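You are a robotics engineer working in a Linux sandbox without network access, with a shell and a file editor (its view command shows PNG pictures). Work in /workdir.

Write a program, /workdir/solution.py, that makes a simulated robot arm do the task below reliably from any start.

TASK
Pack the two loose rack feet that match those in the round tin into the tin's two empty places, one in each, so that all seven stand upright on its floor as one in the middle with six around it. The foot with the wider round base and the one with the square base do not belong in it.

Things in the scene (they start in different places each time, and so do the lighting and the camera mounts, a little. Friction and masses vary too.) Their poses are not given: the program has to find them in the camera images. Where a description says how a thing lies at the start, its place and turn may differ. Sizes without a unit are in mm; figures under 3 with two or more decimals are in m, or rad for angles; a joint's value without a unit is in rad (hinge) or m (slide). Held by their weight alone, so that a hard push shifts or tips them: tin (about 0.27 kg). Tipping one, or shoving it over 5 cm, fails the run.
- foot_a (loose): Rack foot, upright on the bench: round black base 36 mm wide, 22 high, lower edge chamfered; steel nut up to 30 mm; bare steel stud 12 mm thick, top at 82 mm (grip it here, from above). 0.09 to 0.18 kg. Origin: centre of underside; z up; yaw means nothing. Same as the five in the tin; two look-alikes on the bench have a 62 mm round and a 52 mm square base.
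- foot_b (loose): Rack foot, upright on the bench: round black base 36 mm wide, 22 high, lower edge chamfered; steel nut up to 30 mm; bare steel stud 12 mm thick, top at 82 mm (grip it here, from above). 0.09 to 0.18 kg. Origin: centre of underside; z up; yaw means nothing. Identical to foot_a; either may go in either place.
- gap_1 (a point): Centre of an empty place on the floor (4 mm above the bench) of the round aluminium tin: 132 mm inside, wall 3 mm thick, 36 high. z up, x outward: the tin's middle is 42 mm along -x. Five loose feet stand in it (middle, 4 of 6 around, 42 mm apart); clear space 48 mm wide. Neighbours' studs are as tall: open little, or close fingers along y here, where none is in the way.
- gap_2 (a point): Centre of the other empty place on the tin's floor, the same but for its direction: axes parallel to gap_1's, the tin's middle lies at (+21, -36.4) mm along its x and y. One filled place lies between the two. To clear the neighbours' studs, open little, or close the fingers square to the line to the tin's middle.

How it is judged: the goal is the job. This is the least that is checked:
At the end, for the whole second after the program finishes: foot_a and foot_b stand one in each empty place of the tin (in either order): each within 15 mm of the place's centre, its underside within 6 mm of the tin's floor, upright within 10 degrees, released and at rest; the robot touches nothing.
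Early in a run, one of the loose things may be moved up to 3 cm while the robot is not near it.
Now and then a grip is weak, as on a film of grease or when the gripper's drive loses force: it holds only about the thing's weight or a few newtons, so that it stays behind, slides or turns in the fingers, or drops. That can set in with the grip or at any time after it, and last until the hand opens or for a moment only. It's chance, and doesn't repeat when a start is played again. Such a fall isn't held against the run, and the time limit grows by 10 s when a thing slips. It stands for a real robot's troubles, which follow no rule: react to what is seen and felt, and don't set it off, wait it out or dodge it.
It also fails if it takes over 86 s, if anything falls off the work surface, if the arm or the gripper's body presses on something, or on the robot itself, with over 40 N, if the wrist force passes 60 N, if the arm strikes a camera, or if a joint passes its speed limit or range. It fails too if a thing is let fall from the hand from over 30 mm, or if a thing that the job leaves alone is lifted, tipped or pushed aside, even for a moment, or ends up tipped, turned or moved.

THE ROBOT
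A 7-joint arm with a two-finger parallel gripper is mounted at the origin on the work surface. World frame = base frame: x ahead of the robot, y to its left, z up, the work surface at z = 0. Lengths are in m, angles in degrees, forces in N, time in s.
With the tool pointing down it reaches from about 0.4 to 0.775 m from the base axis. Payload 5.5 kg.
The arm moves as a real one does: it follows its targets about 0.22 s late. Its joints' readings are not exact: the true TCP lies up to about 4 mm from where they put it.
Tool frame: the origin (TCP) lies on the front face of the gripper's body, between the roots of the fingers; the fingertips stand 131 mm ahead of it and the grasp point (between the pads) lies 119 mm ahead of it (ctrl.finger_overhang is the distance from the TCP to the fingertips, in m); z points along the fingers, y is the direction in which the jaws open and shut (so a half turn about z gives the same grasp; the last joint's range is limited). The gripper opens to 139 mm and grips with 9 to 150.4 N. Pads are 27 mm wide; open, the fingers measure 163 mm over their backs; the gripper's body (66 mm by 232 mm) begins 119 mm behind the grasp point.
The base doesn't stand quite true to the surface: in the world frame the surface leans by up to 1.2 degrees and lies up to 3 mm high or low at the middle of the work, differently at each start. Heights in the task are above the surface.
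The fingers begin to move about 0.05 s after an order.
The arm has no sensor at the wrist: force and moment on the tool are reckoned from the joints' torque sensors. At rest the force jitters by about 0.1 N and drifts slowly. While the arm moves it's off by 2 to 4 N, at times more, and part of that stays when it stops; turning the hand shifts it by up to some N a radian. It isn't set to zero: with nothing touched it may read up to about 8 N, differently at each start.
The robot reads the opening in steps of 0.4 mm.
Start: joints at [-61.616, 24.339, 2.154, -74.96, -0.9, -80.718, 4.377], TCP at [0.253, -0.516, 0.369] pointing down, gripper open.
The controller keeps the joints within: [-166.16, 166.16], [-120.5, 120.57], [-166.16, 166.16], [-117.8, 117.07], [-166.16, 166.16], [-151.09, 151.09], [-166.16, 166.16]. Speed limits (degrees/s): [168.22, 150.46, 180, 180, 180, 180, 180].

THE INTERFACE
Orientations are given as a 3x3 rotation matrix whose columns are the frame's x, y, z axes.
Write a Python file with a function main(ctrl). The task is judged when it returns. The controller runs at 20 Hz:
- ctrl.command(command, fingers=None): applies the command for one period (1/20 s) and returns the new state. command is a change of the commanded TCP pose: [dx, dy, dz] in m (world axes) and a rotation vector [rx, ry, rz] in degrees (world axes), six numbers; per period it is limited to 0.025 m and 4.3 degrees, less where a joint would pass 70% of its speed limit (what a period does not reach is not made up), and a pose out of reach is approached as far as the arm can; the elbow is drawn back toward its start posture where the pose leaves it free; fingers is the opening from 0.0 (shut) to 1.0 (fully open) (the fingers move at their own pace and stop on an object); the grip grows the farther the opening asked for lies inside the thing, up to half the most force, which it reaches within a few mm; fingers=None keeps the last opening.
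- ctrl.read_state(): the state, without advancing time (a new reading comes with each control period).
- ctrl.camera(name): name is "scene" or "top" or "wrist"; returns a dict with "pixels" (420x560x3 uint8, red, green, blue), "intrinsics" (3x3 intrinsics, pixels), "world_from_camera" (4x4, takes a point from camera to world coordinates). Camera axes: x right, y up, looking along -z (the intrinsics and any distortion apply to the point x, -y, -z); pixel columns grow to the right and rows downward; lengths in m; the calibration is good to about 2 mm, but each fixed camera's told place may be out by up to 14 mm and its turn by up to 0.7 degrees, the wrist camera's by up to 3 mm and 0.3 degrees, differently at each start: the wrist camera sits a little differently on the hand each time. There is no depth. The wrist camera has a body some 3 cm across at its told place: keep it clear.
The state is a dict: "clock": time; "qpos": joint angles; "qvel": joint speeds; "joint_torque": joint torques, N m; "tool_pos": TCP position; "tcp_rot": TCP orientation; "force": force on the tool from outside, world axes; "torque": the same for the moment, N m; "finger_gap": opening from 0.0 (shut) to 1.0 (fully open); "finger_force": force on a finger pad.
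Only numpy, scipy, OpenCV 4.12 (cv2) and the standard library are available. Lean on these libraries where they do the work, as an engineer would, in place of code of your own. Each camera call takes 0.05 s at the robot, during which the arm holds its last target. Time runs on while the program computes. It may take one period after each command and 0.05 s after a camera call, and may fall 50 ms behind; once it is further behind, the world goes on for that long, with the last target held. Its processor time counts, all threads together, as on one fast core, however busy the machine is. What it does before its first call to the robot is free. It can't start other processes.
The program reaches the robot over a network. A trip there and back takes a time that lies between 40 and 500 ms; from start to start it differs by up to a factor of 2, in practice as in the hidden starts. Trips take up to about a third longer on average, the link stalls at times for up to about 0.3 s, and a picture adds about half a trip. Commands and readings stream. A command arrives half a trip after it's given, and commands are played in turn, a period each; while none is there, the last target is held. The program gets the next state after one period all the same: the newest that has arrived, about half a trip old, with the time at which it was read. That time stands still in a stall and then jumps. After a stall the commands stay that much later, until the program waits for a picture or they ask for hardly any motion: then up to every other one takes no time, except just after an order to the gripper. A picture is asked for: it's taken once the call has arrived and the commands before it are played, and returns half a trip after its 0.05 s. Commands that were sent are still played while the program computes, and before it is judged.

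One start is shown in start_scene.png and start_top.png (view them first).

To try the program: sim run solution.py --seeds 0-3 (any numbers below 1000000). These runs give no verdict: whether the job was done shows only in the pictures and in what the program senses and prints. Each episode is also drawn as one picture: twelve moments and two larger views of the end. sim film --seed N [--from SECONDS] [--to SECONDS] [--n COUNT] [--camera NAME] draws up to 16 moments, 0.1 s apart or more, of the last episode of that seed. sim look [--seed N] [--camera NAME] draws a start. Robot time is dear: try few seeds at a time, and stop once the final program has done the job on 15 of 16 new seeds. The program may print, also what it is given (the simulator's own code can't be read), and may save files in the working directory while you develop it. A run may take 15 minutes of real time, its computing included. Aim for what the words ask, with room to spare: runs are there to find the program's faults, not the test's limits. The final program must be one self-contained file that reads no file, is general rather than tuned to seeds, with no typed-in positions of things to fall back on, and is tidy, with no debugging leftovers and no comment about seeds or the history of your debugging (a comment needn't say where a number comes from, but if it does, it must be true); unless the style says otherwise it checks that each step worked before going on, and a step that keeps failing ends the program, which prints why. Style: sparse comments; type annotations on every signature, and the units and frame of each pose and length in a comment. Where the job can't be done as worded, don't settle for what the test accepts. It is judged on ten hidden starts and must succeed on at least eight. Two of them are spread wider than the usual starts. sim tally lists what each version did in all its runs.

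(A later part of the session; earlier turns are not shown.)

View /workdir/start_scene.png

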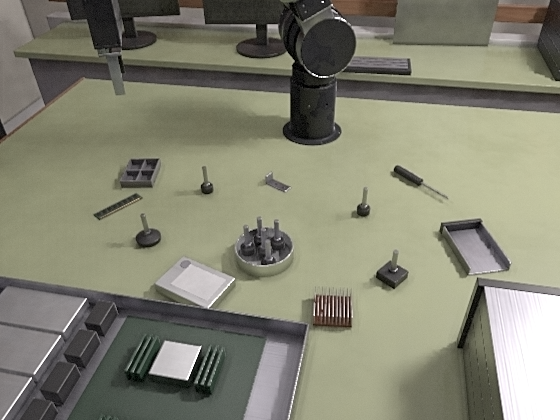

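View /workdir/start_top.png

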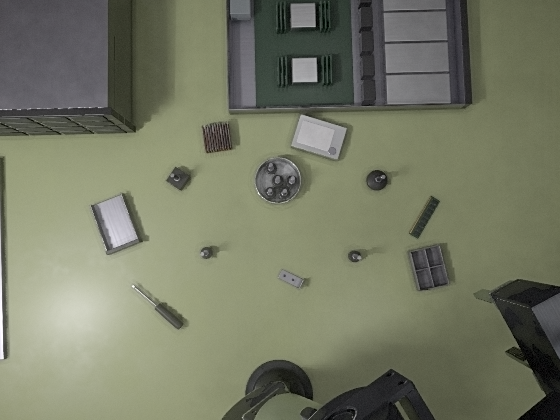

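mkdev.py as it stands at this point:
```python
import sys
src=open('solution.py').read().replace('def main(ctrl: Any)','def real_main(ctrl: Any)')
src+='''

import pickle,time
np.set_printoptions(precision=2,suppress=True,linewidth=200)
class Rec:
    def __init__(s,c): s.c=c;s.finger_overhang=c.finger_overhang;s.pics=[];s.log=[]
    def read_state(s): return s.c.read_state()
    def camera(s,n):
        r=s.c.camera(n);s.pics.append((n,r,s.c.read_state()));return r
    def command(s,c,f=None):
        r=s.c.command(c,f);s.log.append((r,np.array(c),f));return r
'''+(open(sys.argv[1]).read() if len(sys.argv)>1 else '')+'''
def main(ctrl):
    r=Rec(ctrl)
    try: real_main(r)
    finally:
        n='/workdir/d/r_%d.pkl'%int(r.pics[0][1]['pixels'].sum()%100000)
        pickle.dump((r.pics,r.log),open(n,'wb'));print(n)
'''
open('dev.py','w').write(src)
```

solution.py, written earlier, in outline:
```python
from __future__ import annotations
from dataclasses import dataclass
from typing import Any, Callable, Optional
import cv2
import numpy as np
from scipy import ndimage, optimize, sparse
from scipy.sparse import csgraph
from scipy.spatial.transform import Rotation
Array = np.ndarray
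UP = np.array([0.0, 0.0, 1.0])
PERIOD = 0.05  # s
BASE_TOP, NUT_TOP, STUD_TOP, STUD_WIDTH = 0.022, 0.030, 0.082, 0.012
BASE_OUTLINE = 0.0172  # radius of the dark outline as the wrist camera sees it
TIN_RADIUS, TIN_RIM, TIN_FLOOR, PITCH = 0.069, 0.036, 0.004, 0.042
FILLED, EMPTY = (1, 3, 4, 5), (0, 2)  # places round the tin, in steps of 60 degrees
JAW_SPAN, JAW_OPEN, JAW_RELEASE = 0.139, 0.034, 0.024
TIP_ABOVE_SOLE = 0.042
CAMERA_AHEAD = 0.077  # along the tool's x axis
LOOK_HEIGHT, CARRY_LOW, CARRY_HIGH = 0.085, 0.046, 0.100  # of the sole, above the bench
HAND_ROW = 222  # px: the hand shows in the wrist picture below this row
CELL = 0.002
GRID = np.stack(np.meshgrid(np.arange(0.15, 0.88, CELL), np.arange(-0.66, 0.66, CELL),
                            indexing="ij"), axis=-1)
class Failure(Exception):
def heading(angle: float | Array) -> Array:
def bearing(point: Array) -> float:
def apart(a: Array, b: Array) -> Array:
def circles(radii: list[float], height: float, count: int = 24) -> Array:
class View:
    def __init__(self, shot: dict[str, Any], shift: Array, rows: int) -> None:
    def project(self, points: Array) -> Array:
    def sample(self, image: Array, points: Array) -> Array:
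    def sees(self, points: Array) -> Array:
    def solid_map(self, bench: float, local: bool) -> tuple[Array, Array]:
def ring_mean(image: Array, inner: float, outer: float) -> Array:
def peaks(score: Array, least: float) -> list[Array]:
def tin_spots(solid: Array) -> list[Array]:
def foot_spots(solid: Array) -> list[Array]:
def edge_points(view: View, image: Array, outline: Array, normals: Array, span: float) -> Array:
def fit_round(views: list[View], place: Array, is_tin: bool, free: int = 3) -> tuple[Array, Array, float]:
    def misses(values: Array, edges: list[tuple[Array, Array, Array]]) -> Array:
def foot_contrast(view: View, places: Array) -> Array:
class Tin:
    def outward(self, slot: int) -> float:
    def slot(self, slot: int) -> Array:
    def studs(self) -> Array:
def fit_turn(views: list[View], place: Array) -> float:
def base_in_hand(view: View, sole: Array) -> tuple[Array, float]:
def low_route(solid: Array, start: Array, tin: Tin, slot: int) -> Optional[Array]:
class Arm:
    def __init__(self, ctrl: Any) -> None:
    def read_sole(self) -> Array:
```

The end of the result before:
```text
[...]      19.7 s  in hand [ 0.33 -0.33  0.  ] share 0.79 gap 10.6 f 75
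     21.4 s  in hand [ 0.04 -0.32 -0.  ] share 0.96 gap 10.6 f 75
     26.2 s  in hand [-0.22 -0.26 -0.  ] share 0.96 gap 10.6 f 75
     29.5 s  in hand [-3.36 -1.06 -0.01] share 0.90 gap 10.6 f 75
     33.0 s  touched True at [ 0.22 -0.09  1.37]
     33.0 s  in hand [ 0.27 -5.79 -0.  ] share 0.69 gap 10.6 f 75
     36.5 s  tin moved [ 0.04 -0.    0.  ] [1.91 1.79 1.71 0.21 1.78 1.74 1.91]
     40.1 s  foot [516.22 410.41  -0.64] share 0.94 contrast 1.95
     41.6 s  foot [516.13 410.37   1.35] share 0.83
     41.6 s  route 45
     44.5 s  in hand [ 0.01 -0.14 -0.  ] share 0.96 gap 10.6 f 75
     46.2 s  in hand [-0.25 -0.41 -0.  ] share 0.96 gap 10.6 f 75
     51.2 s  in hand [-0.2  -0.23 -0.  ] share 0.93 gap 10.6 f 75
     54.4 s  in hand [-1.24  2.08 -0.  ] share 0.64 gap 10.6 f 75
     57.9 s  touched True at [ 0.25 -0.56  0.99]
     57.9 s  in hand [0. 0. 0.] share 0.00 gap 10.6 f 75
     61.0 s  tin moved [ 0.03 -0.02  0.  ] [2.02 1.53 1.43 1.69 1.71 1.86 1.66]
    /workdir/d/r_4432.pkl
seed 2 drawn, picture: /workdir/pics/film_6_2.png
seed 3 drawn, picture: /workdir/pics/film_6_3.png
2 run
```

```bash
cd /workdir; cat > lg.py <<'E'
import pickle,sys,numpy as np
np.set_printoptions(precision=2,suppress=True,linewidth=200)
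pics,log=pickle.load(open(f'd/r_{sys.argv[1]}.pkl','rb'))
st=int(sys.argv[4]) if len(sys.argv)>4 else 1
for s,c,f in log[::st]:
    if float(sys.argv[2])<=s['clock']<=float(sys.argv[3]):
        print(f"{s['clock']:.2f}",(s['tool_pos']+.173*s['tcp_rot'][:,2])*1e3,'cmd',c[:3]*1e3,'F',s['force'],f"qv {abs(s['qvel']).max():.2f} gap {s['finger_gap']*139:.1f} ff {s['finger_force']:.1f}")
E
cat > wr.py <<'E'
import pickle,sys,numpy as np,cv2
ims=[]
for n in sys.argv[1:]:
    pics,log=pickle.load(open(f'd/r_{n}.pkl','rb'))
    for t,c,s in pics:
        if t=='wrist' and s['finger_gap']<0.13:
            i=cv2.resize(c['pixels'][170:280,225:335,::-1],None,fx=3,fy=3,interpolation=cv2.INTER_CUBIC);cv2.putText(i,f"{n} {s['clock']:.1f}",(5,15),0,.5,(0,0,255));ims.append(i)
while len(ims)%5:ims.append(0*ims[0])
cv2.imwrite('m.png',np.vstack([np.hstack(ims[k:k+5]) for k in range(0,len(ims),5)]))
E
python3 lg.py 27561 22 27; python3 lg.py 4432 30.5 33.5;python3 lg.py 4432 12 20 3;  python3 wr.py 4432 27561
```

View /workdir/m.png

```text
22.01 [ 409.25 -122.89   42.94] cmd [5.05 3.23 0.  ] F [-1.01 -0.72 -3.39] qv 4.75 gap 10.6 ff 75.2
22.05 [ 411.12 -121.7    42.98] cmd [5.05 3.23 0.  ] F [-1.25 -0.2  -4.33] qv 5.96 gap 10.6 ff 75.2
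22.11 [ 414.62 -119.37   42.99] cmd [4.98 3.19 0.  ] F [-1.3   0.64 -2.56] qv 7.71 gap 10.6 ff 75.2
22.16 [ 418.32 -116.85   42.95] cmd [4.71 3.01 0.  ] F [-2.49  0.5  -2.82] qv 8.88 gap 10.6 ff 75.2
22.21 [ 422.45 -114.12   42.85] cmd [4.19 2.68 0.  ] F [-0.81  0.81 -2.58] qv 9.44 gap 10.6 ff 75.2
22.27 [ 427.46 -110.75   42.66] cmd [3.43 2.19 0.  ] F [-0.53  0.61 -2.4 ] qv 9.99 gap 10.6 ff 75.2
22.31 [ 431.14 -108.29   42.54] cmd [2.53 1.62 0.  ] F [-1.23  0.75 -4.22] qv 10.23 gap 10.6 ff 75.2
22.36 [ 435.65 -105.3    42.45] cmd [1.63 1.04 0.  ] F [-0.96  0.66 -3.46] qv 10.54 gap 10.6 ff 75.2
22.42 [ 441.03 -101.84   42.4 ] cmd [0.87 0.55 0.  ] F [-1.52 -0.03 -3.67] qv 10.60 gap 10.6 ff 75.2
22.47 [445.46 -98.97  42.36] cmd [0.34 0.22 0.  ] F [-1.19  0.18 -3.58] qv 9.91 gap 10.6 ff 75.2
22.51 [448.84 -96.76  42.31] cmd [0.07 0.05 0.  ] F [-0.66  1.2  -3.85] qv 8.98 gap 10.6 ff 75.2
22.56 [452.31 -94.44  42.22] cmd [0. 0. 0.] F [-0.42  0.38 -3.54] qv 7.64 gap 10.6 ff 75.2
22.61 [455.15 -92.57  42.17] cmd [0. 0. 0.] F [-0.36  0.61 -4.32] qv 5.95 gap 10.6 ff 75.2
22.66 [457.24 -91.18  42.15] cmd [0. 0. 0.] F [-0.59  1.47 -3.17] qv 4.25 gap 10.6 ff 75.2
22.71 [458.74 -90.27  42.21] cmd [0. 0. 0.] F [-0.18  1.15 -2.58] qv 2.93 gap 10.6 ff 75.2
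22.76 [459.73 -89.72  42.34] cmd [0. 0. 0.] F [-0.72  0.31 -2.74] qv 2.13 gap 10.6 ff 75.2
22.79 [460.21 -89.5   42.46] cmd [0. 0. 0.] F [-0.75  0.99 -2.77] qv 1.69 gap 10.6 ff 75.2
22.85 [460.8  -89.29  42.69] cmd [0. 0. 0.] F [-0.98  1.2  -3.36] qv 1.06 gap 10.6 ff 75.2
22.91 [461.18 -89.09  42.82] cmd [0. 0. 0.] F [-0.64  1.06 -2.84] qv 0.74 gap 10.6 ff 75.2
22.96 [461.38 -88.91  42.87] cmd [0. 0. 0.] F [-0.86  1.19 -2.88] qv 0.60 gap 10.6 ff 75.2
23.01 [461.53 -88.72  42.88] cmd [0. 0. 0.] F [-0.93  1.29 -2.75] qv 0.60 gap 10.6 ff 75.2
23.07 [461.67 -88.54  42.88] cmd [0. 0. 0.] F [-1.1   0.95 -2.42] qv 0.54 gap 10.6 ff 75.2
23.12 [461.73 -88.38  42.87] cmd [0. 0. 0.] F [-1.28  0.76 -2.43] qv 0.48 gap 10.6 ff 75.2
23.41 [461.9  -88.56  42.77] cmd [ 0.    0.   -0.03] F [-1.52  1.07 -2.41] qv 0.40 gap 10.6 ff 75.2
23.44 [461.89 -88.6   42.75] cmd [ 0.    0.   -0.13] F [-1.58  0.77 -2.26] qv 0.26 gap 10.6 ff 75.2
23.51 [461.89 -88.66  42.74] cmd [ 0.    0.   -0.32] F [-1.65  0.63 -2.24] qv 0.18 gap 10.6 ff 75.2
23.56 [461.88 -88.69  42.73] cmd [ 0.    0.   -0.61] F [-1.52  0.73 -2.18] qv 0.12 gap 10.6 ff 75.2
23.60 [461.89 -88.71  42.74] cmd [ 0.    0.   -0.95] F [-1.66  0.77 -2.21] qv 0.10 gap 10.6 ff 75.2
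23.66 [461.91 -88.71  42.73] cmd [ 0.    0.   -1.28] F [-1.64  0.81 -2.37] qv 0.24 gap 10.6 ff 75.2
23.70 [461.93 -88.71  42.73] cmd [ 0.    0.   -1.57] F [-1.63  0.82 -2.11] qv 0.26 gap 10.6 ff 75.2
23.76 [461.94 -88.68  42.69] cmd [ 0.    0.   -1.77] F [-1.54  0.69 -1.98] qv 0.38 gap 10.6 ff 75.2
23.81 [461.71 -88.62  42.48] cmd [ 0.    0.   -1.87] F [-2.02  0.43 -1.64] qv 0.94 gap 10.6 ff 75.2
23.86 [461.71 -88.64  41.94] cmd [ 0.    0.   -1.89] F [-0.41  0.73 -1.08] qv 2.56 gap 10.6 ff 75.2
23.92 [461.81 -88.71  40.93] cmd [ 0.    0.   -1.89] F [-0.84  1.18 -1.44] qv 3.31 gap 10.6 ff 75.2
23.96 [461.82 -88.79  39.94] cmd [ 0.    0.   -1.89] F [-0.48  1.7  -2.13] qv 3.86 gap 10.6 ff 75.2
24.00 [461.77 -88.86  38.76] cmd [ 0.    0.   -1.89] F [-0.29  1.65 -2.74] qv 4.27 gap 10.6 ff 75.2
24.06 [461.71 -89.01  36.87] cmd [ 0.    0.   -1.89] F [-0.4   0.97 -1.54] qv 4.81 gap 10.6 ff 75.2
24.12 [461.61 -89.14  34.79] cmd [ 0.    0.   -1.89] F [-0.25  0.97 -2.73] qv 5.08 gap 10.6 ff 75.2
24.16 [461.57 -89.07  33.24] cmd [ 0.    0.   -1.89] F [ 0.11  1.32 -2.96] qv 5.23 gap 10.6 ff 75.2
24.21 [461.53 -89.    31.36] cmd [ 0.    0.   -1.89] F [ 0.42  1.   -2.7 ] qv 5.37 gap 10.6 ff 75.2
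24.24 [461.53 -88.95  30.1 ] cmd [ 0.    0.   -1.89] F [-0.09  1.54 -2.49] qv 5.31 gap 10.6 ff 75.2
24.31 [461.54 -88.87  27.61] cmd [ 0.    0.   -1.89] F [-0.78  0.45 -2.88] qv 5.37 gap 10.6 ff 75.2
24.35 [461.57 -88.84  26.05] cmd [ 0.    0.   -1.87] F [-0.47  0.08 -2.48] qv 5.45 gap 10.6 ff 75.2
24.41 [461.59 -88.81  23.89] cmd [ 0.    0.   -1.77] F [-0.66  0.51 -3.12] qv 5.22 gap 10.6 ff 75.2
24.46 [461.56 -88.79  22.15] cmd [ 0.    0.   -1.57] F [-0.48  1.04 -3.02] qv 4.73 gap 10.6 ff 75.2
24.51 [461.58 -88.77  20.49] cmd [ 0.    0.   -1.28] F [-0.51  0.95 -3.09] qv 4.83 gap 10.6 ff 75.2
24.56 [461.67 -88.76  18.84] cmd [ 0.    0.   -0.95] F [ 0.27  0.24 -1.8 ] qv 4.98 gap 10.6 ff 75.2
24.60 [461.73 -88.75  17.44] cmd [ 0.    0.   -0.61] F [-0.01  1.2  -2.08] qv 5.09 gap 10.6 ff 75.2
24.67 [461.76 -88.73  15.14] cmd [ 0.    0.   -0.32] F [-0.13 -0.48 -2.63] qv 5.02 gap 10.6 ff 75.2
24.71 [461.74 -88.72  13.7 ] cmd [ 0.    0.   -0.13] F [-0.64  0.33 -2.92] qv 4.63 gap 10.6 ff 75.2
24.76 [461.66 -88.71  12.05] cmd [ 0.    0.   -0.03] F [-1.4   1.54 -3.04] qv 4.24 gap 10.6 ff 75.2
24.81 [461.58 -88.7   10.56] cmd [0. 0. 0.] F [-0.88  0.32 -2.72] qv 3.57 gap 10.6 ff 75.2
24.86 [461.5  -88.7    9.32] cmd [0. 0. 0.] F [ 0.03  0.39 -2.02] qv 2.98 gap 10.6 ff 75.2
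24.91 [461.49 -88.7    8.39] cmd [0. 0. 0.] F [ 0.37  0.44 -2.34] qv 2.21 gap 10.6 ff 75.2
24.97 [461.5  -88.7    7.65] cmd [0. 0. 0.] F [ 0.1   0.41 -2.7 ] qv 1.48 gap 10.6 ff 75.2
25.01 [461.56 -88.72   7.34] cmd [0. 0. 0.] F [-0.18  0.58 -3.04] qv 0.93 gap 10.6 ff 75.2
25.06 [461.64 -88.71   7.12] cmd [0. 0. 0.] F [-0.2   0.71 -3.38] qv 0.74 gap 10.6 ff 75.2
25.06 [461.64 -88.71   7.12] cmd [0. 0. 0.] F [-0.2   0.71 -3.38] qv 0.74 gap 10.6 ff 75.2
25.06 [461.64 -88.71   7.12] cmd [0. 0. 0.] F [-0.2   0.71 -3.38] qv 0.74 gap 10.6 ff 75.2
25.19 [461.84 -88.7    6.96] cmd [0. 0. 0.] F [ 0.02  0.86 -3.42] qv 0.22 gap 10.6 ff 75.2
25.26 [461.85 -88.68   6.92] cmd [ 0.    0.   -0.01] F [ 0.06  0.98 -3.54] qv 0.14 gap 10.6 ff 75.2
25.31 [461.86 -88.66   6.9 ] cmd [ 0.    0.   -0.03] F [ 0.01  0.99 -3.8 ] qv 0.11 gap 10.6 ff 75.2
25.36 [461.86 -88.65   6.88] cmd [ 0.    0.   -0.08] F [-0.12  0.92 -3.73] qv 0.17 gap 10.6 ff 75.2
25.39 [461.85 -88.63   6.86] cmd [ 0.    0.   -0.15] F [-0.12  0.91 -3.54] qv 0.12 gap 10.6 ff 75.2
25.45 [461.84 -88.61   6.83] cmd [ 0.    0.   -0.24] F [-0.32  0.99 -3.67] qv 0.19 gap 10.6 ff 75.2
25.50 [461.84 -88.57   6.8 ] cmd [ 0.    0.   -0.33] F [-0.46  0.91 -3.28] qv 0.16 gap 10.6 ff 75.2
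25.55 [461.8  -88.56   6.73] cmd [ 0.   0.  -0.4] F [-0.36  0.75 -3.1 ] qv 0.16 gap 10.6 ff 75.2
25.61 [461.76 -88.55   6.62] cmd [ 0.    0.   -0.45] F [-0.42  0.77 -3.12] qv 0.15 gap 10.6 ff 75.2
25.66 [461.74 -88.53   6.51] cmd [ 0.    0.   -0.47] F [-0.22  0.68 -2.96] qv 0.27 gap 10.6 ff 75.2
25.71 [461.74 -88.53   6.39] cmd [ 0.    0.   -0.48] F [-0.3   0.59 -3.24] qv 0.46 gap 10.6 ff 75.2
25.76 [461.76 -88.52   6.21] cmd [ 0.    0.   -0.48] F [-0.18  0.69 -3.09] qv 0.71 gap 10.6 ff 75.2
25.81 [461.76 -88.54   5.96] cmd [ 0.    0.   -0.48] F [ 0.05  0.93 -2.88] qv 0.85 gap 10.6 ff 75.2
25.86 [461.76 -88.55   5.65] cmd [ 0.    0.   -0.48] F [-0.08  0.73 -3.17] qv 0.88 gap 10.6 ff 75.2
25.91 [461.75 -88.58   5.28] cmd [ 0.    0.   -0.48] F [ 0.34  0.53 -3.01] qv 1.06 gap 10.6 ff 75.2
25.96 [461.74 -88.61   4.87] cmd [ 0.    0.   -0.48] F [ 0.2   0.63 -2.29] qv 1.30 gap 10.6 ff 75.2
26.01 [461.71 -88.64   4.4 ] cmd [ 0.    0.   -0.48] F [ 0.5   1.28 -2.09] qv 1.26 gap 10.6 ff 75.2
26.06 [461.7  -88.67   3.95] cmd [ 0.    0.   -0.48] F [ 0.44  1.24 -2.62] qv 1.32 gap 10.6 ff 75.2
26.11 [461.68 -88.7    3.47] cmd [ 0.    0.   -0.48] F [ 0.48  0.35 -2.79] qv 1.34 gap 10.6 ff 75.2
26.16 [461.68 -88.75   3.01] cmd [ 0.    0.   -0.48] F [-0.02 -0.   -2.54] qv 1.35 gap 10.6 ff 75.2
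26.21 [461.67 -88.78   2.54] cmd [ 0.    0.   -0.48] F [-0.13  0.38 -2.43] qv 1.36 gap 10.6 ff 75.2
26.26 [461.69 -88.82   2.08] cmd [ 0.    0.   -0.48] F [-0.74  0.26 -2.88] qv 1.33 gap 10.6 ff 75.2
26.31 [461.68 -88.87   1.6 ] cmd [ 0.    0.   -0.48] F [-0.9   0.15 -4.09] qv 1.40 gap 10.6 ff 75.2
26.35 [461.68 -88.9    1.22] cmd [ 0.    0.   -0.48] F [-0.89  0.66 -3.33] qv 1.32 gap 10.6 ff 75.2
26.40 [461.71 -88.95   0.78] cmd [ 0.    0.   -0.48] F [-2.35  0.4   7.1 ] qv 0.85 gap 10.6 ff 75.2
26.47 [461.81 -89.13   0.63] cmd [ 0.14 -0.51  3.74] F [-4.68  1.41 31.49] qv 0.26 gap 10.6 ff 75.2
26.52 [461.9  -89.19   0.61] cmd [0. 0. 0.] F [-6.86  2.55 36.12] qv 0.28 gap 10.6 ff 75.3
26.56 [461.95 -89.25   0.58] cmd [0. 0. 0.] F [-8.83  3.03 42.96] qv 0.21 gap 10.6 ff 75.3
30.54 [638.16  41.64  38.43] cmd [ 0.    0.   -1.89] F [-1.15 -0.77 -1.17] qv 4.01 gap 10.6 ff 75.2
30.59 [638.09  41.64  36.64] cmd [ 0.    0.   -1.89] F [-0.75  0.32 -0.91] qv 4.33 gap 10.6 ff 75.2
30.64 [638.05  41.65  34.81] cmd [ 0.    0.   -1.89] F [-0.91  0.7  -0.27] qv 4.31 gap 10.6 ff 75.2
30.68 [638.02  41.63  33.27] cmd [ 0.    0.   -1.89] F [-0.51  0.14 -0.57] qv 4.35 gap 10.6 ff 75.2
30.74 [638.01  41.65  31.1 ] cmd [ 0.    0.   -1.89] F [-0.23  0.54  0.39] qv 4.59 gap 10.6 ff 75.2
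30.79 [638.    41.62  29.24] cmd [ 0.    0.   -1.87] F [-0.87  0.76 -0.53] qv 4.41 gap 10.6 ff 75.2
30.83 [638.02  41.65  27.69] cmd [ 0.    0.   -1.77] F [-0.84  0.    0.42] qv 4.48 gap 10.6 ff 75.2
30.89 [638.03  41.66  25.51] cmd [ 0.    0.   -1.57] F [-0.92  0.04  0.33] qv 4.48 gap 10.6 ff 75.2
30.89 [638.03  41.66  25.51] cmd [ 0.    0.   -1.28] F [-0.92  0.04  0.33] qv 4.48 gap 10.6 ff 75.2
30.99 [638.05  41.63  21.77] cmd [ 0.    0.   -0.95] F [-0.89  0.47 -0.44] qv 4.42 gap 10.6 ff 75.2
31.02 [638.06  41.64  20.52] cmd [ 0.    0.   -0.61] F [-0.52  0.07 -0.69] qv 4.39 gap 10.6 ff 75.2
31.09 [638.    41.63  18.1 ] cmd [ 0.    0.   -0.32] F [-0.18  0.48 -1.01] qv 3.63 gap 10.6 ff 75.2
31.14 [637.91  41.64  16.49] cmd [ 0.    0.   -0.13] F [ 0.04 -0.05 -0.8 ] qv 3.46 gap 10.6 ff 75.2
31.18 [637.94  41.64  15.3 ] cmd [ 0.    0.   -0.03] F [ 0.11  0.03 -0.15] qv 3.24 gap 10.6 ff 75.2
31.23 [637.97  41.65  13.98] cmd [0. 0. 0.] F [-0.68 -0.61 -0.52] qv 3.02 gap 10.6 ff 75.2
31.29 [637.99  41.63  12.63] cmd [0. 0. 0.] F [-0.99  0.34 -1.2 ] qv 2.44 gap 10.6 ff 75.2
31.34 [637.99  41.64  11.67] cmd [0. 0. 0.] F [-0.9   0.31 -0.51] qv 1.93 gap 10.6 ff 75.2
31.39 [637.96  41.64  10.91] cmd [0. 0. 0.] F [-0.63  0.35 -0.91] qv 1.46 gap 10.6 ff 75.2
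31.43 [637.97  41.62  10.47] cmd [0. 0. 0.] F [-0.68  0.29 -0.65] qv 1.01 gap 10.6 ff 75.2
31.49 [638.01  41.64  10.08] cmd [0. 0. 0.] F [-0.59  0.63 -0.71] qv 0.67 gap 10.6 ff 75.2
31.54 [638.06  41.62   9.92] cmd [0. 0. 0.] F [-0.61  0.64 -0.75] qv 0.40 gap 10.6 ff 75.2
31.59 [638.11  41.64   9.83] cmd [ 0.    0.   -0.01] F [-0.68  0.35 -0.4 ] qv 0.35 gap 10.6 ff 75.2
31.63 [638.14  41.64   9.8 ] cmd [ 0.    0.   -0.03] F [-0.62  0.29 -0.51] qv 0.33 gap 10.6 ff 75.2
31.68 [638.13  41.63   9.77] cmd [ 0.    0.   -0.08] F [-0.68  0.26 -0.48] qv 0.24 gap 10.6 ff 75.2
31.73 [638.13  41.64   9.74] cmd [ 0.    0.   -0.15] F [-0.65  0.11 -0.44] qv 0.39 gap 10.6 ff 75.2
31.79 [638.07  41.64   9.67] cmd [ 0.    0.   -0.24] F [-0.73 -0.06 -0.37] qv 0.33 gap 10.6 ff 75.2
31.84 [638.03  41.61   9.62] cmd [ 0.    0.   -0.33] F [-0.81 -0.08 -0.38] qv 0.35 gap 10.6 ff 75.2
31.89 [637.98  41.63   9.54] cmd [ 0.   0.  -0.4] F [-0.53 -0.15 -0.4 ] qv 0.32 gap 10.6 ff 75.2
31.94 [637.95  41.62   9.45] cmd [ 0.    0.   -0.45] F [-0.38  0.03 -0.77] qv 0.26 gap 10.6 ff 75.2
31.99 [637.96  41.6    9.37] cmd [ 0.    0.   -0.47] F [-0.25  0.35 -0.61] qv 0.25 gap 10.6 ff 75.2
32.04 [637.99  41.61   9.24] cmd [ 0.    0.   -0.48] F [-0.36  0.44 -0.47] qv 0.35 gap 10.6 ff 75.2
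32.08 [638.06  41.62   9.1 ] cmd [ 0.    0.   -0.48] F [-0.53  0.48 -0.82] qv 0.49 gap 10.6 ff 75.2
32.14 [638.2   41.64   8.87] cmd [ 0.    0.   -0.48] F [-0.22 -0.11 -0.51] qv 0.70 gap 10.6 ff 75.2
32.18 [638.3   41.66   8.65] cmd [ 0.    0.   -0.48] F [-0.41  0.67 -0.82] qv 0.91 gap 10.6 ff 75.2
32.24 [638.3   41.65   8.2 ] cmd [ 0.    0.   -0.48] F [-0.53  0.15 -1.  ] qv 0.94 gap 10.6 ff 75.2
32.27 [638.24  41.67   7.89] cmd [ 0.    0.   -0.48] F [-1.16  0.39 -1.08] qv 0.96 gap 10.6 ff 75.2
32.34 [638.17  41.65   7.25] cmd [ 0.    0.   -0.48] F [-1.49 -0.45 -1.18] qv 1.01 gap 10.6 ff 75.2
32.39 [638.12  41.65   6.76] cmd [ 0.    0.   -0.48] F [-1.45 -0.11 -0.8 ] qv 1.04 gap 10.6 ff 75.2
32.44 [638.11  41.63   6.28] cmd [ 0.    0.   -0.48] F [-1.46 -0.17 -0.5 ] qv 1.02 gap 10.6 ff 75.2
32.49 [638.1   41.64   5.8 ] cmd [ 0.    0.   -0.48] F [-1.41 -0.53 -0.73] qv 1.19 gap 10.6 ff 75.2
32.53 [638.09  41.65   5.41] cmd [ 0.    0.   -0.48] F [-1.72 -0.58 -0.72] qv 1.18 gap 10.6 ff 75.2
32.59 [638.06  41.64   4.88] cmd [ 0.    0.   -0.48] F [-1.05 -0.67 -0.75] qv 1.09 gap 10.6 ff 75.2
32.64 [638.07  41.6    4.6 ] cmd [ 0.    0.   -0.48] F [-3.98  0.79 15.87] qv 0.32 gap 10.6 ff 75.2
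32.69 [638.09  41.59   4.57] cmd [ 0.   -0.06  3.85] F [-5.57  1.32 21.44] qv 0.49 gap 10.6 ff 75.2
32.73 [638.17  41.61   4.58] cmd [0. 0. 0.] F [-6.86  1.39 22.08] qv 0.41 gap 10.6 ff 75.2
32.79 [638.24  41.59   4.55] cmd [0. 0. 0.] F [-8.94  1.84 30.9 ] qv 0.28 gap 10.6 ff 75.2
32.84 [638.28  41.58   4.5 ] cmd [0. 0. 0.] F [-10.65   2.51  38.9 ] qv 0.43 gap 10.6 ff 75.2
32.89 [638.28  41.55   4.5 ] cmd [0. 0. 0.] F [-10.21   2.52  38.99] qv 0.29 gap 10.6 ff 75.2
32.92 [638.27  41.56   4.51] cmd [0. 0. 0.] F [-9.95  2.43 38.44] qv 0.19 gap 10.6 ff 75.2
32.99 [638.28  41.57   4.53] cmd [0. 0. 0.] F [-9.83  2.3  36.69] qv 0.27 gap 10.6 ff 75.2
33.29 [638.12  41.61   4.58] cmd [0. 0. 0.] F [-5.09  1.76 20.02] qv 0.13 gap 10.6 ff 75.2
33.34 [638.12  41.58   4.59] cmd [0. 0. 0.] F [-4.9   1.72 19.48] qv 0.11 gap 10.6 ff 75.2
33.39 [638.11  41.6    4.58] cmd [0. 0. 0.] F [-4.82  1.62 19.13] qv 0.04 gap 10.6 ff 75.2
33.44 [638.07  41.6    4.48] cmd [0. 0. 0.] F [-0.49  0.2   0.95] qv 0.60 gap 12.8 ff 0.0
33.49 [638.06  41.64   4.49] cmd [0. 0. 0.] F [-1.33  0.27  0.71] qv 0.25 gap 19.8 ff 0.0
12.08 [ 517.97 -196.78   84.53] cmd [0. 0. 0.] F [-0.32  0.71 -0.98] qv 2.67 gap 34.1 ff 0.0
12.23 [ 517.99 -196.78   84.54] cmd [0. 0. 0.] F [-0.29  0.68 -0.92] qv 2.50 gap 34.1 ff 0.0
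12.38 [ 517.98 -196.79   84.53] cmd [0. 0. 0.] F [-0.26  0.71 -0.92] qv 2.33 gap 34.1 ff 0.0
12.53 [ 517.98 -196.77   84.52] cmd [0. 0. 0.] F [-0.35  0.76 -1.  ] qv 2.22 gap 34.1 ff 0.0
12.68 [ 517.98 -196.81   84.53] cmd [0. 0. 0.] F [-0.27  0.71 -0.98] qv 2.16 gap 34.1 ff 0.0
13.20 [ 517.99 -196.83   84.57] cmd [ 7.56 -2.66 -2.  ] F [-0.37  0.87 -0.95] qv 0.20 gap 34.1 ff 0.0
13.33 [ 518.13 -196.83   84.51] cmd [14.31 -5.03 -3.78] F [-1.75  1.42 -1.88] qv 1.44 gap 34.1 ff 0.0
13.50 [ 533.33 -201.71   85.09] cmd [ 3.46 -1.22 -0.91] F [-2.06  1.9   1.5 ] qv 26.46 gap 34.1 ff 0.0
13.65 [ 564.12 -212.54   76.11] cmd [0. 0. 0.] F [1.31 0.51 0.89] qv 34.36 gap 34.1 ff 0.0
13.80 [ 583.9  -220.1    64.26] cmd [0. 0. 0.] F [ 1.32  0.64 -0.24] qv 14.91 gap 34.1 ff 0.0
13.95 [ 590.62 -222.73   63.77] cmd [0. 0. 0.] F [-0.13  0.92  0.66] qv 3.80 gap 34.1 ff 0.0
14.09 [ 593.15 -223.16   65.32] cmd [0. 0. 0.] F [-0.54  1.06 -0.51] qv 2.06 gap 34.1 ff 0.0
14.25 [ 593.69 -223.15   65.19] cmd [0. 0. 0.] F [-0.53  1.18 -0.34] qv 1.72 gap 34.1 ff 0.0
14.40 [ 594.06 -223.4    64.99] cmd [0. 0. 0.] F [-0.31  0.47 -0.66] qv 1.53 gap 34.1 ff 0.0
14.54 [ 594.17 -223.53   65.01] cmd [0. 0. 0.] F [-0.73  0.89 -0.43] qv 1.42 gap 34.1 ff 0.0
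14.70 [ 593.69 -223.41   64.77] cmd [0. 0. 0.] F [-1.25  1.23 -0.7 ] qv 1.36 gap 34.1 ff 0.0
14.84 [ 593.42 -223.32   64.64] cmd [0. 0. 0.] F [-1.11  0.57 -0.64] qv 1.43 gap 34.1 ff 0.0
15.00 [ 593.22 -223.27   64.57] cmd [0. 0. 0.] F [-1.22  0.62 -0.63] qv 1.23 gap 34.1 ff 0.0
15.15 [ 593.28 -223.3    64.55] cmd [0. 0. 0.] F [-0.83  0.27 -0.31] qv 1.19 gap 34.1 ff 0.0
15.30 [ 593.46 -223.34   64.55] cmd [0. 0. 0.] F [-0.82  0.42 -0.05] qv 1.06 gap 34.1 ff 0.0
15.44 [ 593.52 -223.36   64.52] cmd [0. 0. 0.] F [-0.71  0.08 -0.28] qv 1.05 gap 34.1 ff 0.0
15.84 [ 593.59 -223.38   64.54] cmd [ 0.02  0.07 -8.29] F [-0.23  0.2  -0.02] qv 0.59 gap 34.1 ff 0.0
16.00 [ 593.64 -223.43   64.53] cmd [0. 0. 0.] F [-0.33  0.3   0.29] qv 1.05 gap 34.1 ff 0.0
16.15 [ 594.96 -223.8    59.05] cmd [0. 0. 0.] F [-0.17  0.08  0.97] qv 7.99 gap 34.1 ff 0.0
16.30 [ 593.15 -223.14   50.06] cmd [0. 0. 0.] F [0.18 0.22 0.11] qv 2.75 gap 34.1 ff 0.0
16.45 [ 593.47 -223.1    48.13] cmd [0. 0. 0.] F [-0.17 -0.11  0.85] qv 0.89 gap 34.1 ff 0.0
16.60 [ 593.53 -223.18   47.7 ] cmd [0. 0. 0.] F [-0.44  0.35 -0.05] qv 0.67 gap 34.1 ff 0.0
16.75 [ 593.41 -223.19   47.37] cmd [0. 0. 0.] F [-0.79 -0.11  0.14] qv 0.64 gap 34.1 ff 0.0
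16.90 [ 593.4  -223.17   47.38] cmd [0. 0. 0.] F [-0.96  0.21  0.25] qv 0.60 gap 34.1 ff 0.0
17.05 [ 593.59 -223.24   47.79] cmd [0. 0. 0.] F [-0.62  0.69  0.24] qv 0.51 gap 34.1 ff 0.0
17.20 [ 593.64 -223.25   47.93] cmd [0. 0. 0.] F [-0.14  0.84  0.56] qv 0.56 gap 34.1 ff 0.0
17.35 [ 593.63 -223.24   47.93] cmd [0. 0. 0.] F [-0.13  0.84  0.61] qv 0.55 gap 34.1 ff 0.0
17.50 [ 593.63 -223.25   47.94] cmd [0. 0. 0.] F [-0.19  0.85  0.63] qv 0.51 gap 34.1 ff 0.0
17.64 [ 593.64 -223.24   47.94] cmd [0. 0. 0.] F [-0.12  0.88  0.56] qv 0.53 gap 34.1 ff 0.0
17.79 [ 593.63 -223.26   47.94] cmd [ 0.    0.   -0.06] F [-0.13  0.92  0.56] qv 0.43 gap 34.1 ff 0.0
17.95 [ 593.63 -223.24   47.93] cmd [ 0.    0.   -1.24] F [-0.1   0.96  0.65] qv 0.47 gap 34.1 ff 0.0
18.10 [ 593.69 -223.26   47.81] cmd [ 0.    0.   -3.19] F [-0.2   0.88  0.81] qv 0.58 gap 34.1 ff 0.0
18.25 [ 594.23 -223.46   46.81] cmd [ 0.    0.   -3.85] F [ 0.49 -0.28  1.54] qv 3.43 gap 34.1 ff 0.0
18.40 [ 594.58 -223.52   40.95] cmd [ 0.    0.   -3.85] F [ 0.41 -0.6   0.25] qv 6.98 gap 34.1 ff 0.0
18.55 [ 593.9  -223.07   29.58] cmd [ 0.    0.   -3.19] F [0.66 0.96 0.68] qv 8.52 gap 34.1 ff 0.0
18.70 [ 593.66 -222.9    17.83] cmd [ 0.    0.   -1.24] F [-0.59  1.1   0.63] qv 8.68 gap 34.1 ff 0.0
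18.84 [ 593.34 -223.48    8.08] cmd [ 0.    0.   -0.06] F [0.08 1.16 0.52] qv 7.04 gap 34.1 ff 0.0
19.00 [ 593.2  -223.4     0.87] cmd [0. 0. 0.] F [-0.46 -0.15 -0.56] qv 3.30 gap 34.1 ff 0.0
19.15 [ 593.56 -223.35   -1.21] cmd [0. 0. 0.] F [-0.17  0.26  0.47] qv 1.08 gap 34.1 ff 0.0
19.30 [ 593.78 -223.54   -1.45] cmd [0. 0. 0.] F [-0.23  0.05  1.13] qv 0.24 gap 34.1 ff 0.0
19.45 [ 593.69 -223.65   -1.56] cmd [0. 0. 0.] F [-0.27 -0.08  1.23] qv 0.21 gap 33.0 ff 0.0
19.60 [ 593.63 -223.61   -1.74] cmd [0. 0. 0.] F [-0.53 -0.14 10.5 ] qv 0.37 gap 10.6 ff 75.2
19.98 [ 593.73 -223.62   -1.74] cmd [0.   0.   0.06] F [-1.72  0.62 12.72] qv 0.11 gap 10.6 ff 75.2
```

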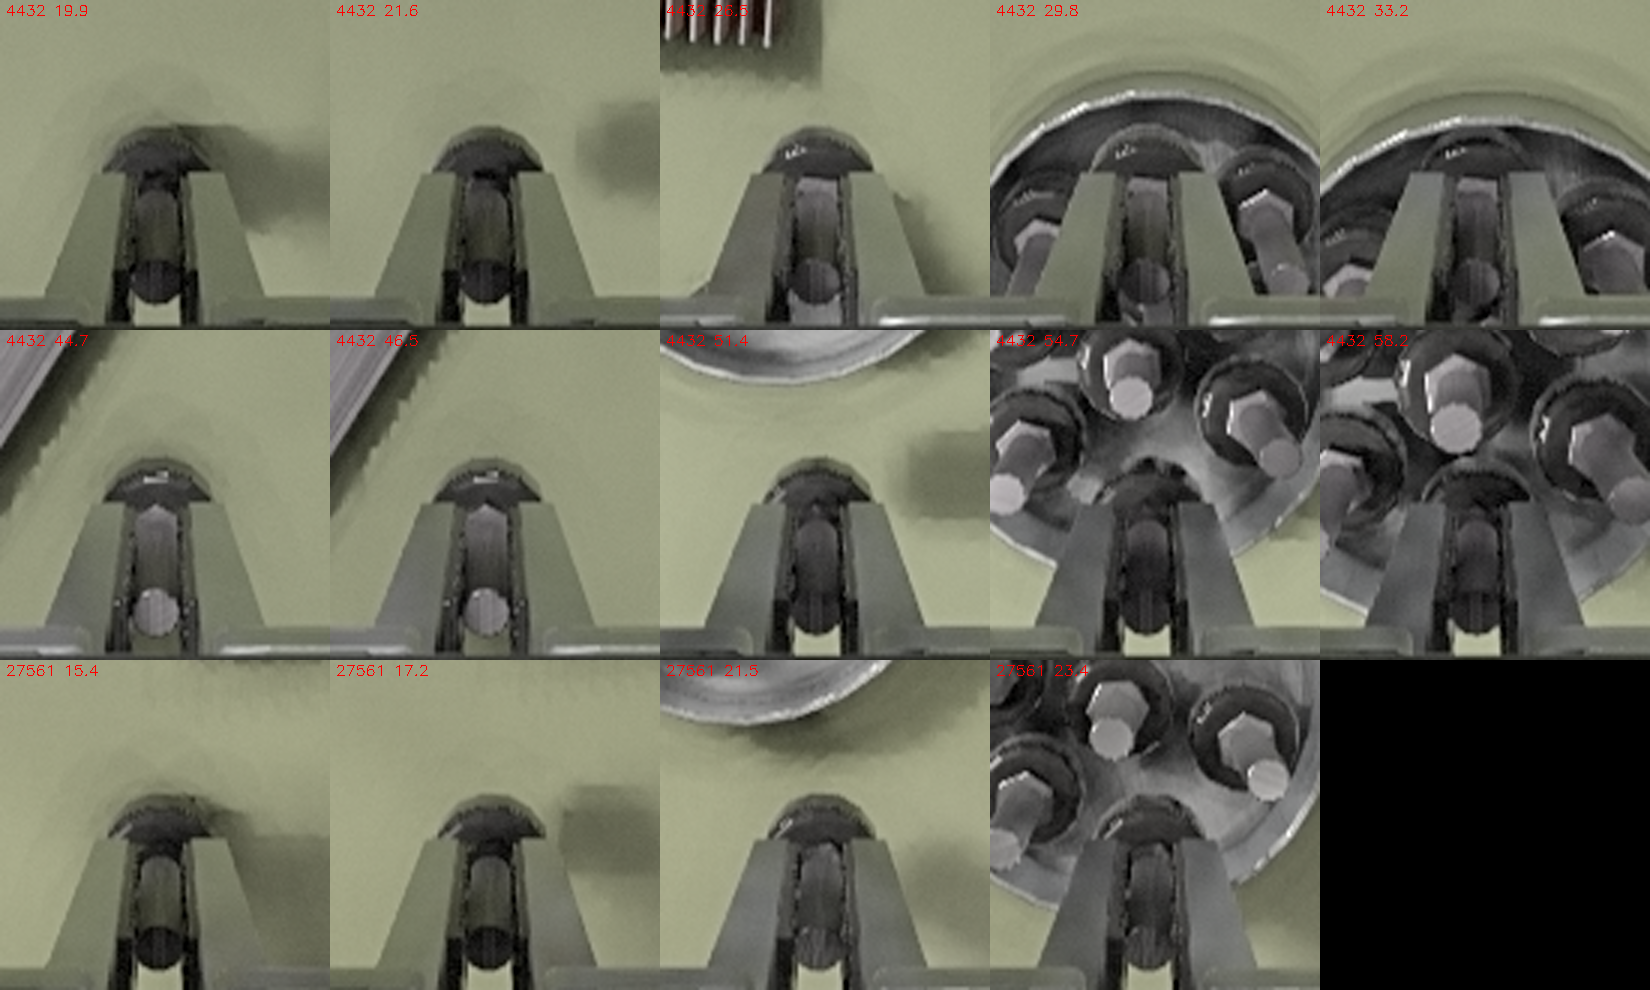

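```bash
cd /workdir; cat > ex.py <<'E'
def real_main(ctrl):
    j=Job(ctrl);a=j.arm
    top=View(ctrl.camera('top'),np.zeros(3),420);sp=foot_spots(top.solid_map(0,True)[0])
    a.fingers=JAW_OPEN/JAW_SPAN
    f=j.find_foot(min(sp[:2],key=lambda p:p[1]));a.trim();a.lower(f[2],0.08,10);a.jaws(0.0)
    a.rise(f[2]+0.004)
    for g in (6,8,9,10,10.5,11,11.5,11):
        a.fingers=g/139;a.step(6);print(g,a.gap()*1e3,a.state['finger_force'],a.state['force'])
    a.move(f-0.004*UP,speed=0.004,stop=lambda:print(a.read_sole()[2]*1e3,a.state['force'],a.state['finger_force']) or a.state['force'][2]>30)
    a.jaws(0.024)
E
python3 mkdev.py ex.py; sim run dev.py --seeds 4 | awk 'NR<16||NR%3==0'
cat > t.py <<'E'
import pickle,numpy as np
from solution import *
np.set_printoptions(precision=2,suppress=True,linewidth=200)
for n,pl,off in ((4432,[601.33,21.3,-.64],[-.36,.9]),(27561,[496.79,-65.57,-3.4],[-1.86,2.93])):
    pics,log=pickle.load(open(f'd/r_{n}.pkl','rb'));pl=np.array(pl)/1e3;off=np.array(off)/1e3
    for t,c,s in pics[1:]:
        v=View(c,c['world_from_camera'][:3,:2]@off*[1,1,0],222)
        if apart(s['tool_pos'],pl)<.1:
            p,_,sh=fit_round([v],pl,True,2);print(n,s['clock'],(p-pl)*1e3,sh)
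E
python3 t.py
```

```text
seed 4: ran (16.32 s, 0.17 s of it while the program computed)
  peaks (forces smoothed over 0.04 s; joint_speed as a share of its limit): {'wrist_N': 2.58, 'joint_speed': 0.25}
  printed:
      3.3 s  foot [ 442.99 -348.91    0.  ] share 0.98 contrast 1.73
      6.2 s  foot [ 442.68 -348.84    5.42] share 0.67
    6 5.8686661860129785 0.0 [-1.46 -1.3  -0.04]
    8 8.069416005767845 0.0 [-0.95 -1.49 -0.31]
    9 8.802999279019469 0.0 [-1.09 -1.29 -0.38]
    10 9.903374188896901 0.0 [-1.49 -1.34 -0.09]
    10.5 10.636957462148525 0.0 [-1.69 -1.13 -0.26]
    11 11.003749098774335 0.0 [-1.29 -0.6  -0.16]
    11.5 11.370540735400146 0.0 [-1.49 -0.46  0.03]
    11 11.003749098774335 0.0 [-1.43 -0.36 -0.15]
    9.686587479428411 [-1.36 -0.41 -0.08] 0.0
    9.692807939098518 [-1.4  -0.46 -0.09] 0.0
    9.684343038419502 [-1.36 -0.42 -0.03] 0.0
    9.651449934476087 [-1.25 -0.39 -0.16] 0.0
    9.490215444638682 [-0.99 -0.03 -0.29] 0.0
    9.163125788343468 [-0.7  -0.07  0.3 ] 0.0
    8.758265895288996 [-0.51 -0.08 -0.5 ] 0.0
    8.063285135679443 [-1.   -0.12  0.11] 0.0
    7.3633749189114255 [-0.91 -0.86  0.04] 0.0
    6.72899255042933 [-1.42 -1.03  0.09] 0.0
    6.118639863967407 [-1.44 -0.69  0.07] 0.0
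    5.537140807365947 [-0.99 -0.39  0.92] 0.0
    4.931405738552941 [-1.09 -0.05  0.63] 0.0
    4.348341513341902 [-0.93 -0.49  0.08] 0.0
    3.762670133522522 [-1.    0.13  0.05] 0.0
    3.178651816503425 [-0.69 -0.3  -0.31] 0.0
    2.6325897116902253 [-0.29 -0.25  0.21] 0.0
    2.0657627757438846 [-0.53 -0.71  0.18] 0.0
    1.7933510144485798 [-0.59 -0.34 -0.27] 0.0
    1.7316154042908982 [-0.58 -0.3  -0.08] 0.0
seed 4 drawn, picture: /workdir/pics/film_7_4.png
4432 4.5167 [-0.01  0.02  0.  ] 1.0
4432 8.975 [0.02 0.   0.  ] 0.9583333333333334
4432 29.7917 [-1.91  0.98  0.  ] 0.96
4432 33.2417 [0. 0. 0.] 0.0
4432 36.7917 [ 0.04 -0.01  0.  ] 0.9375
4432 54.6667 [0.   0.51 0.  ] 1.0
4432 58.1667 [0.16 0.31 0.  ] 0.9833333333333333
4432 61.2667 [ 0.03 -0.04  0.  ] 0.9895833333333334
27561 4.3 [0.01 0.01 0.  ] 0.96875
27561 8.725 [0. 0. 0.] 0.9791666666666666
27561 23.35 [-0.21  0.62  0.  ] 0.9841269841269841
```

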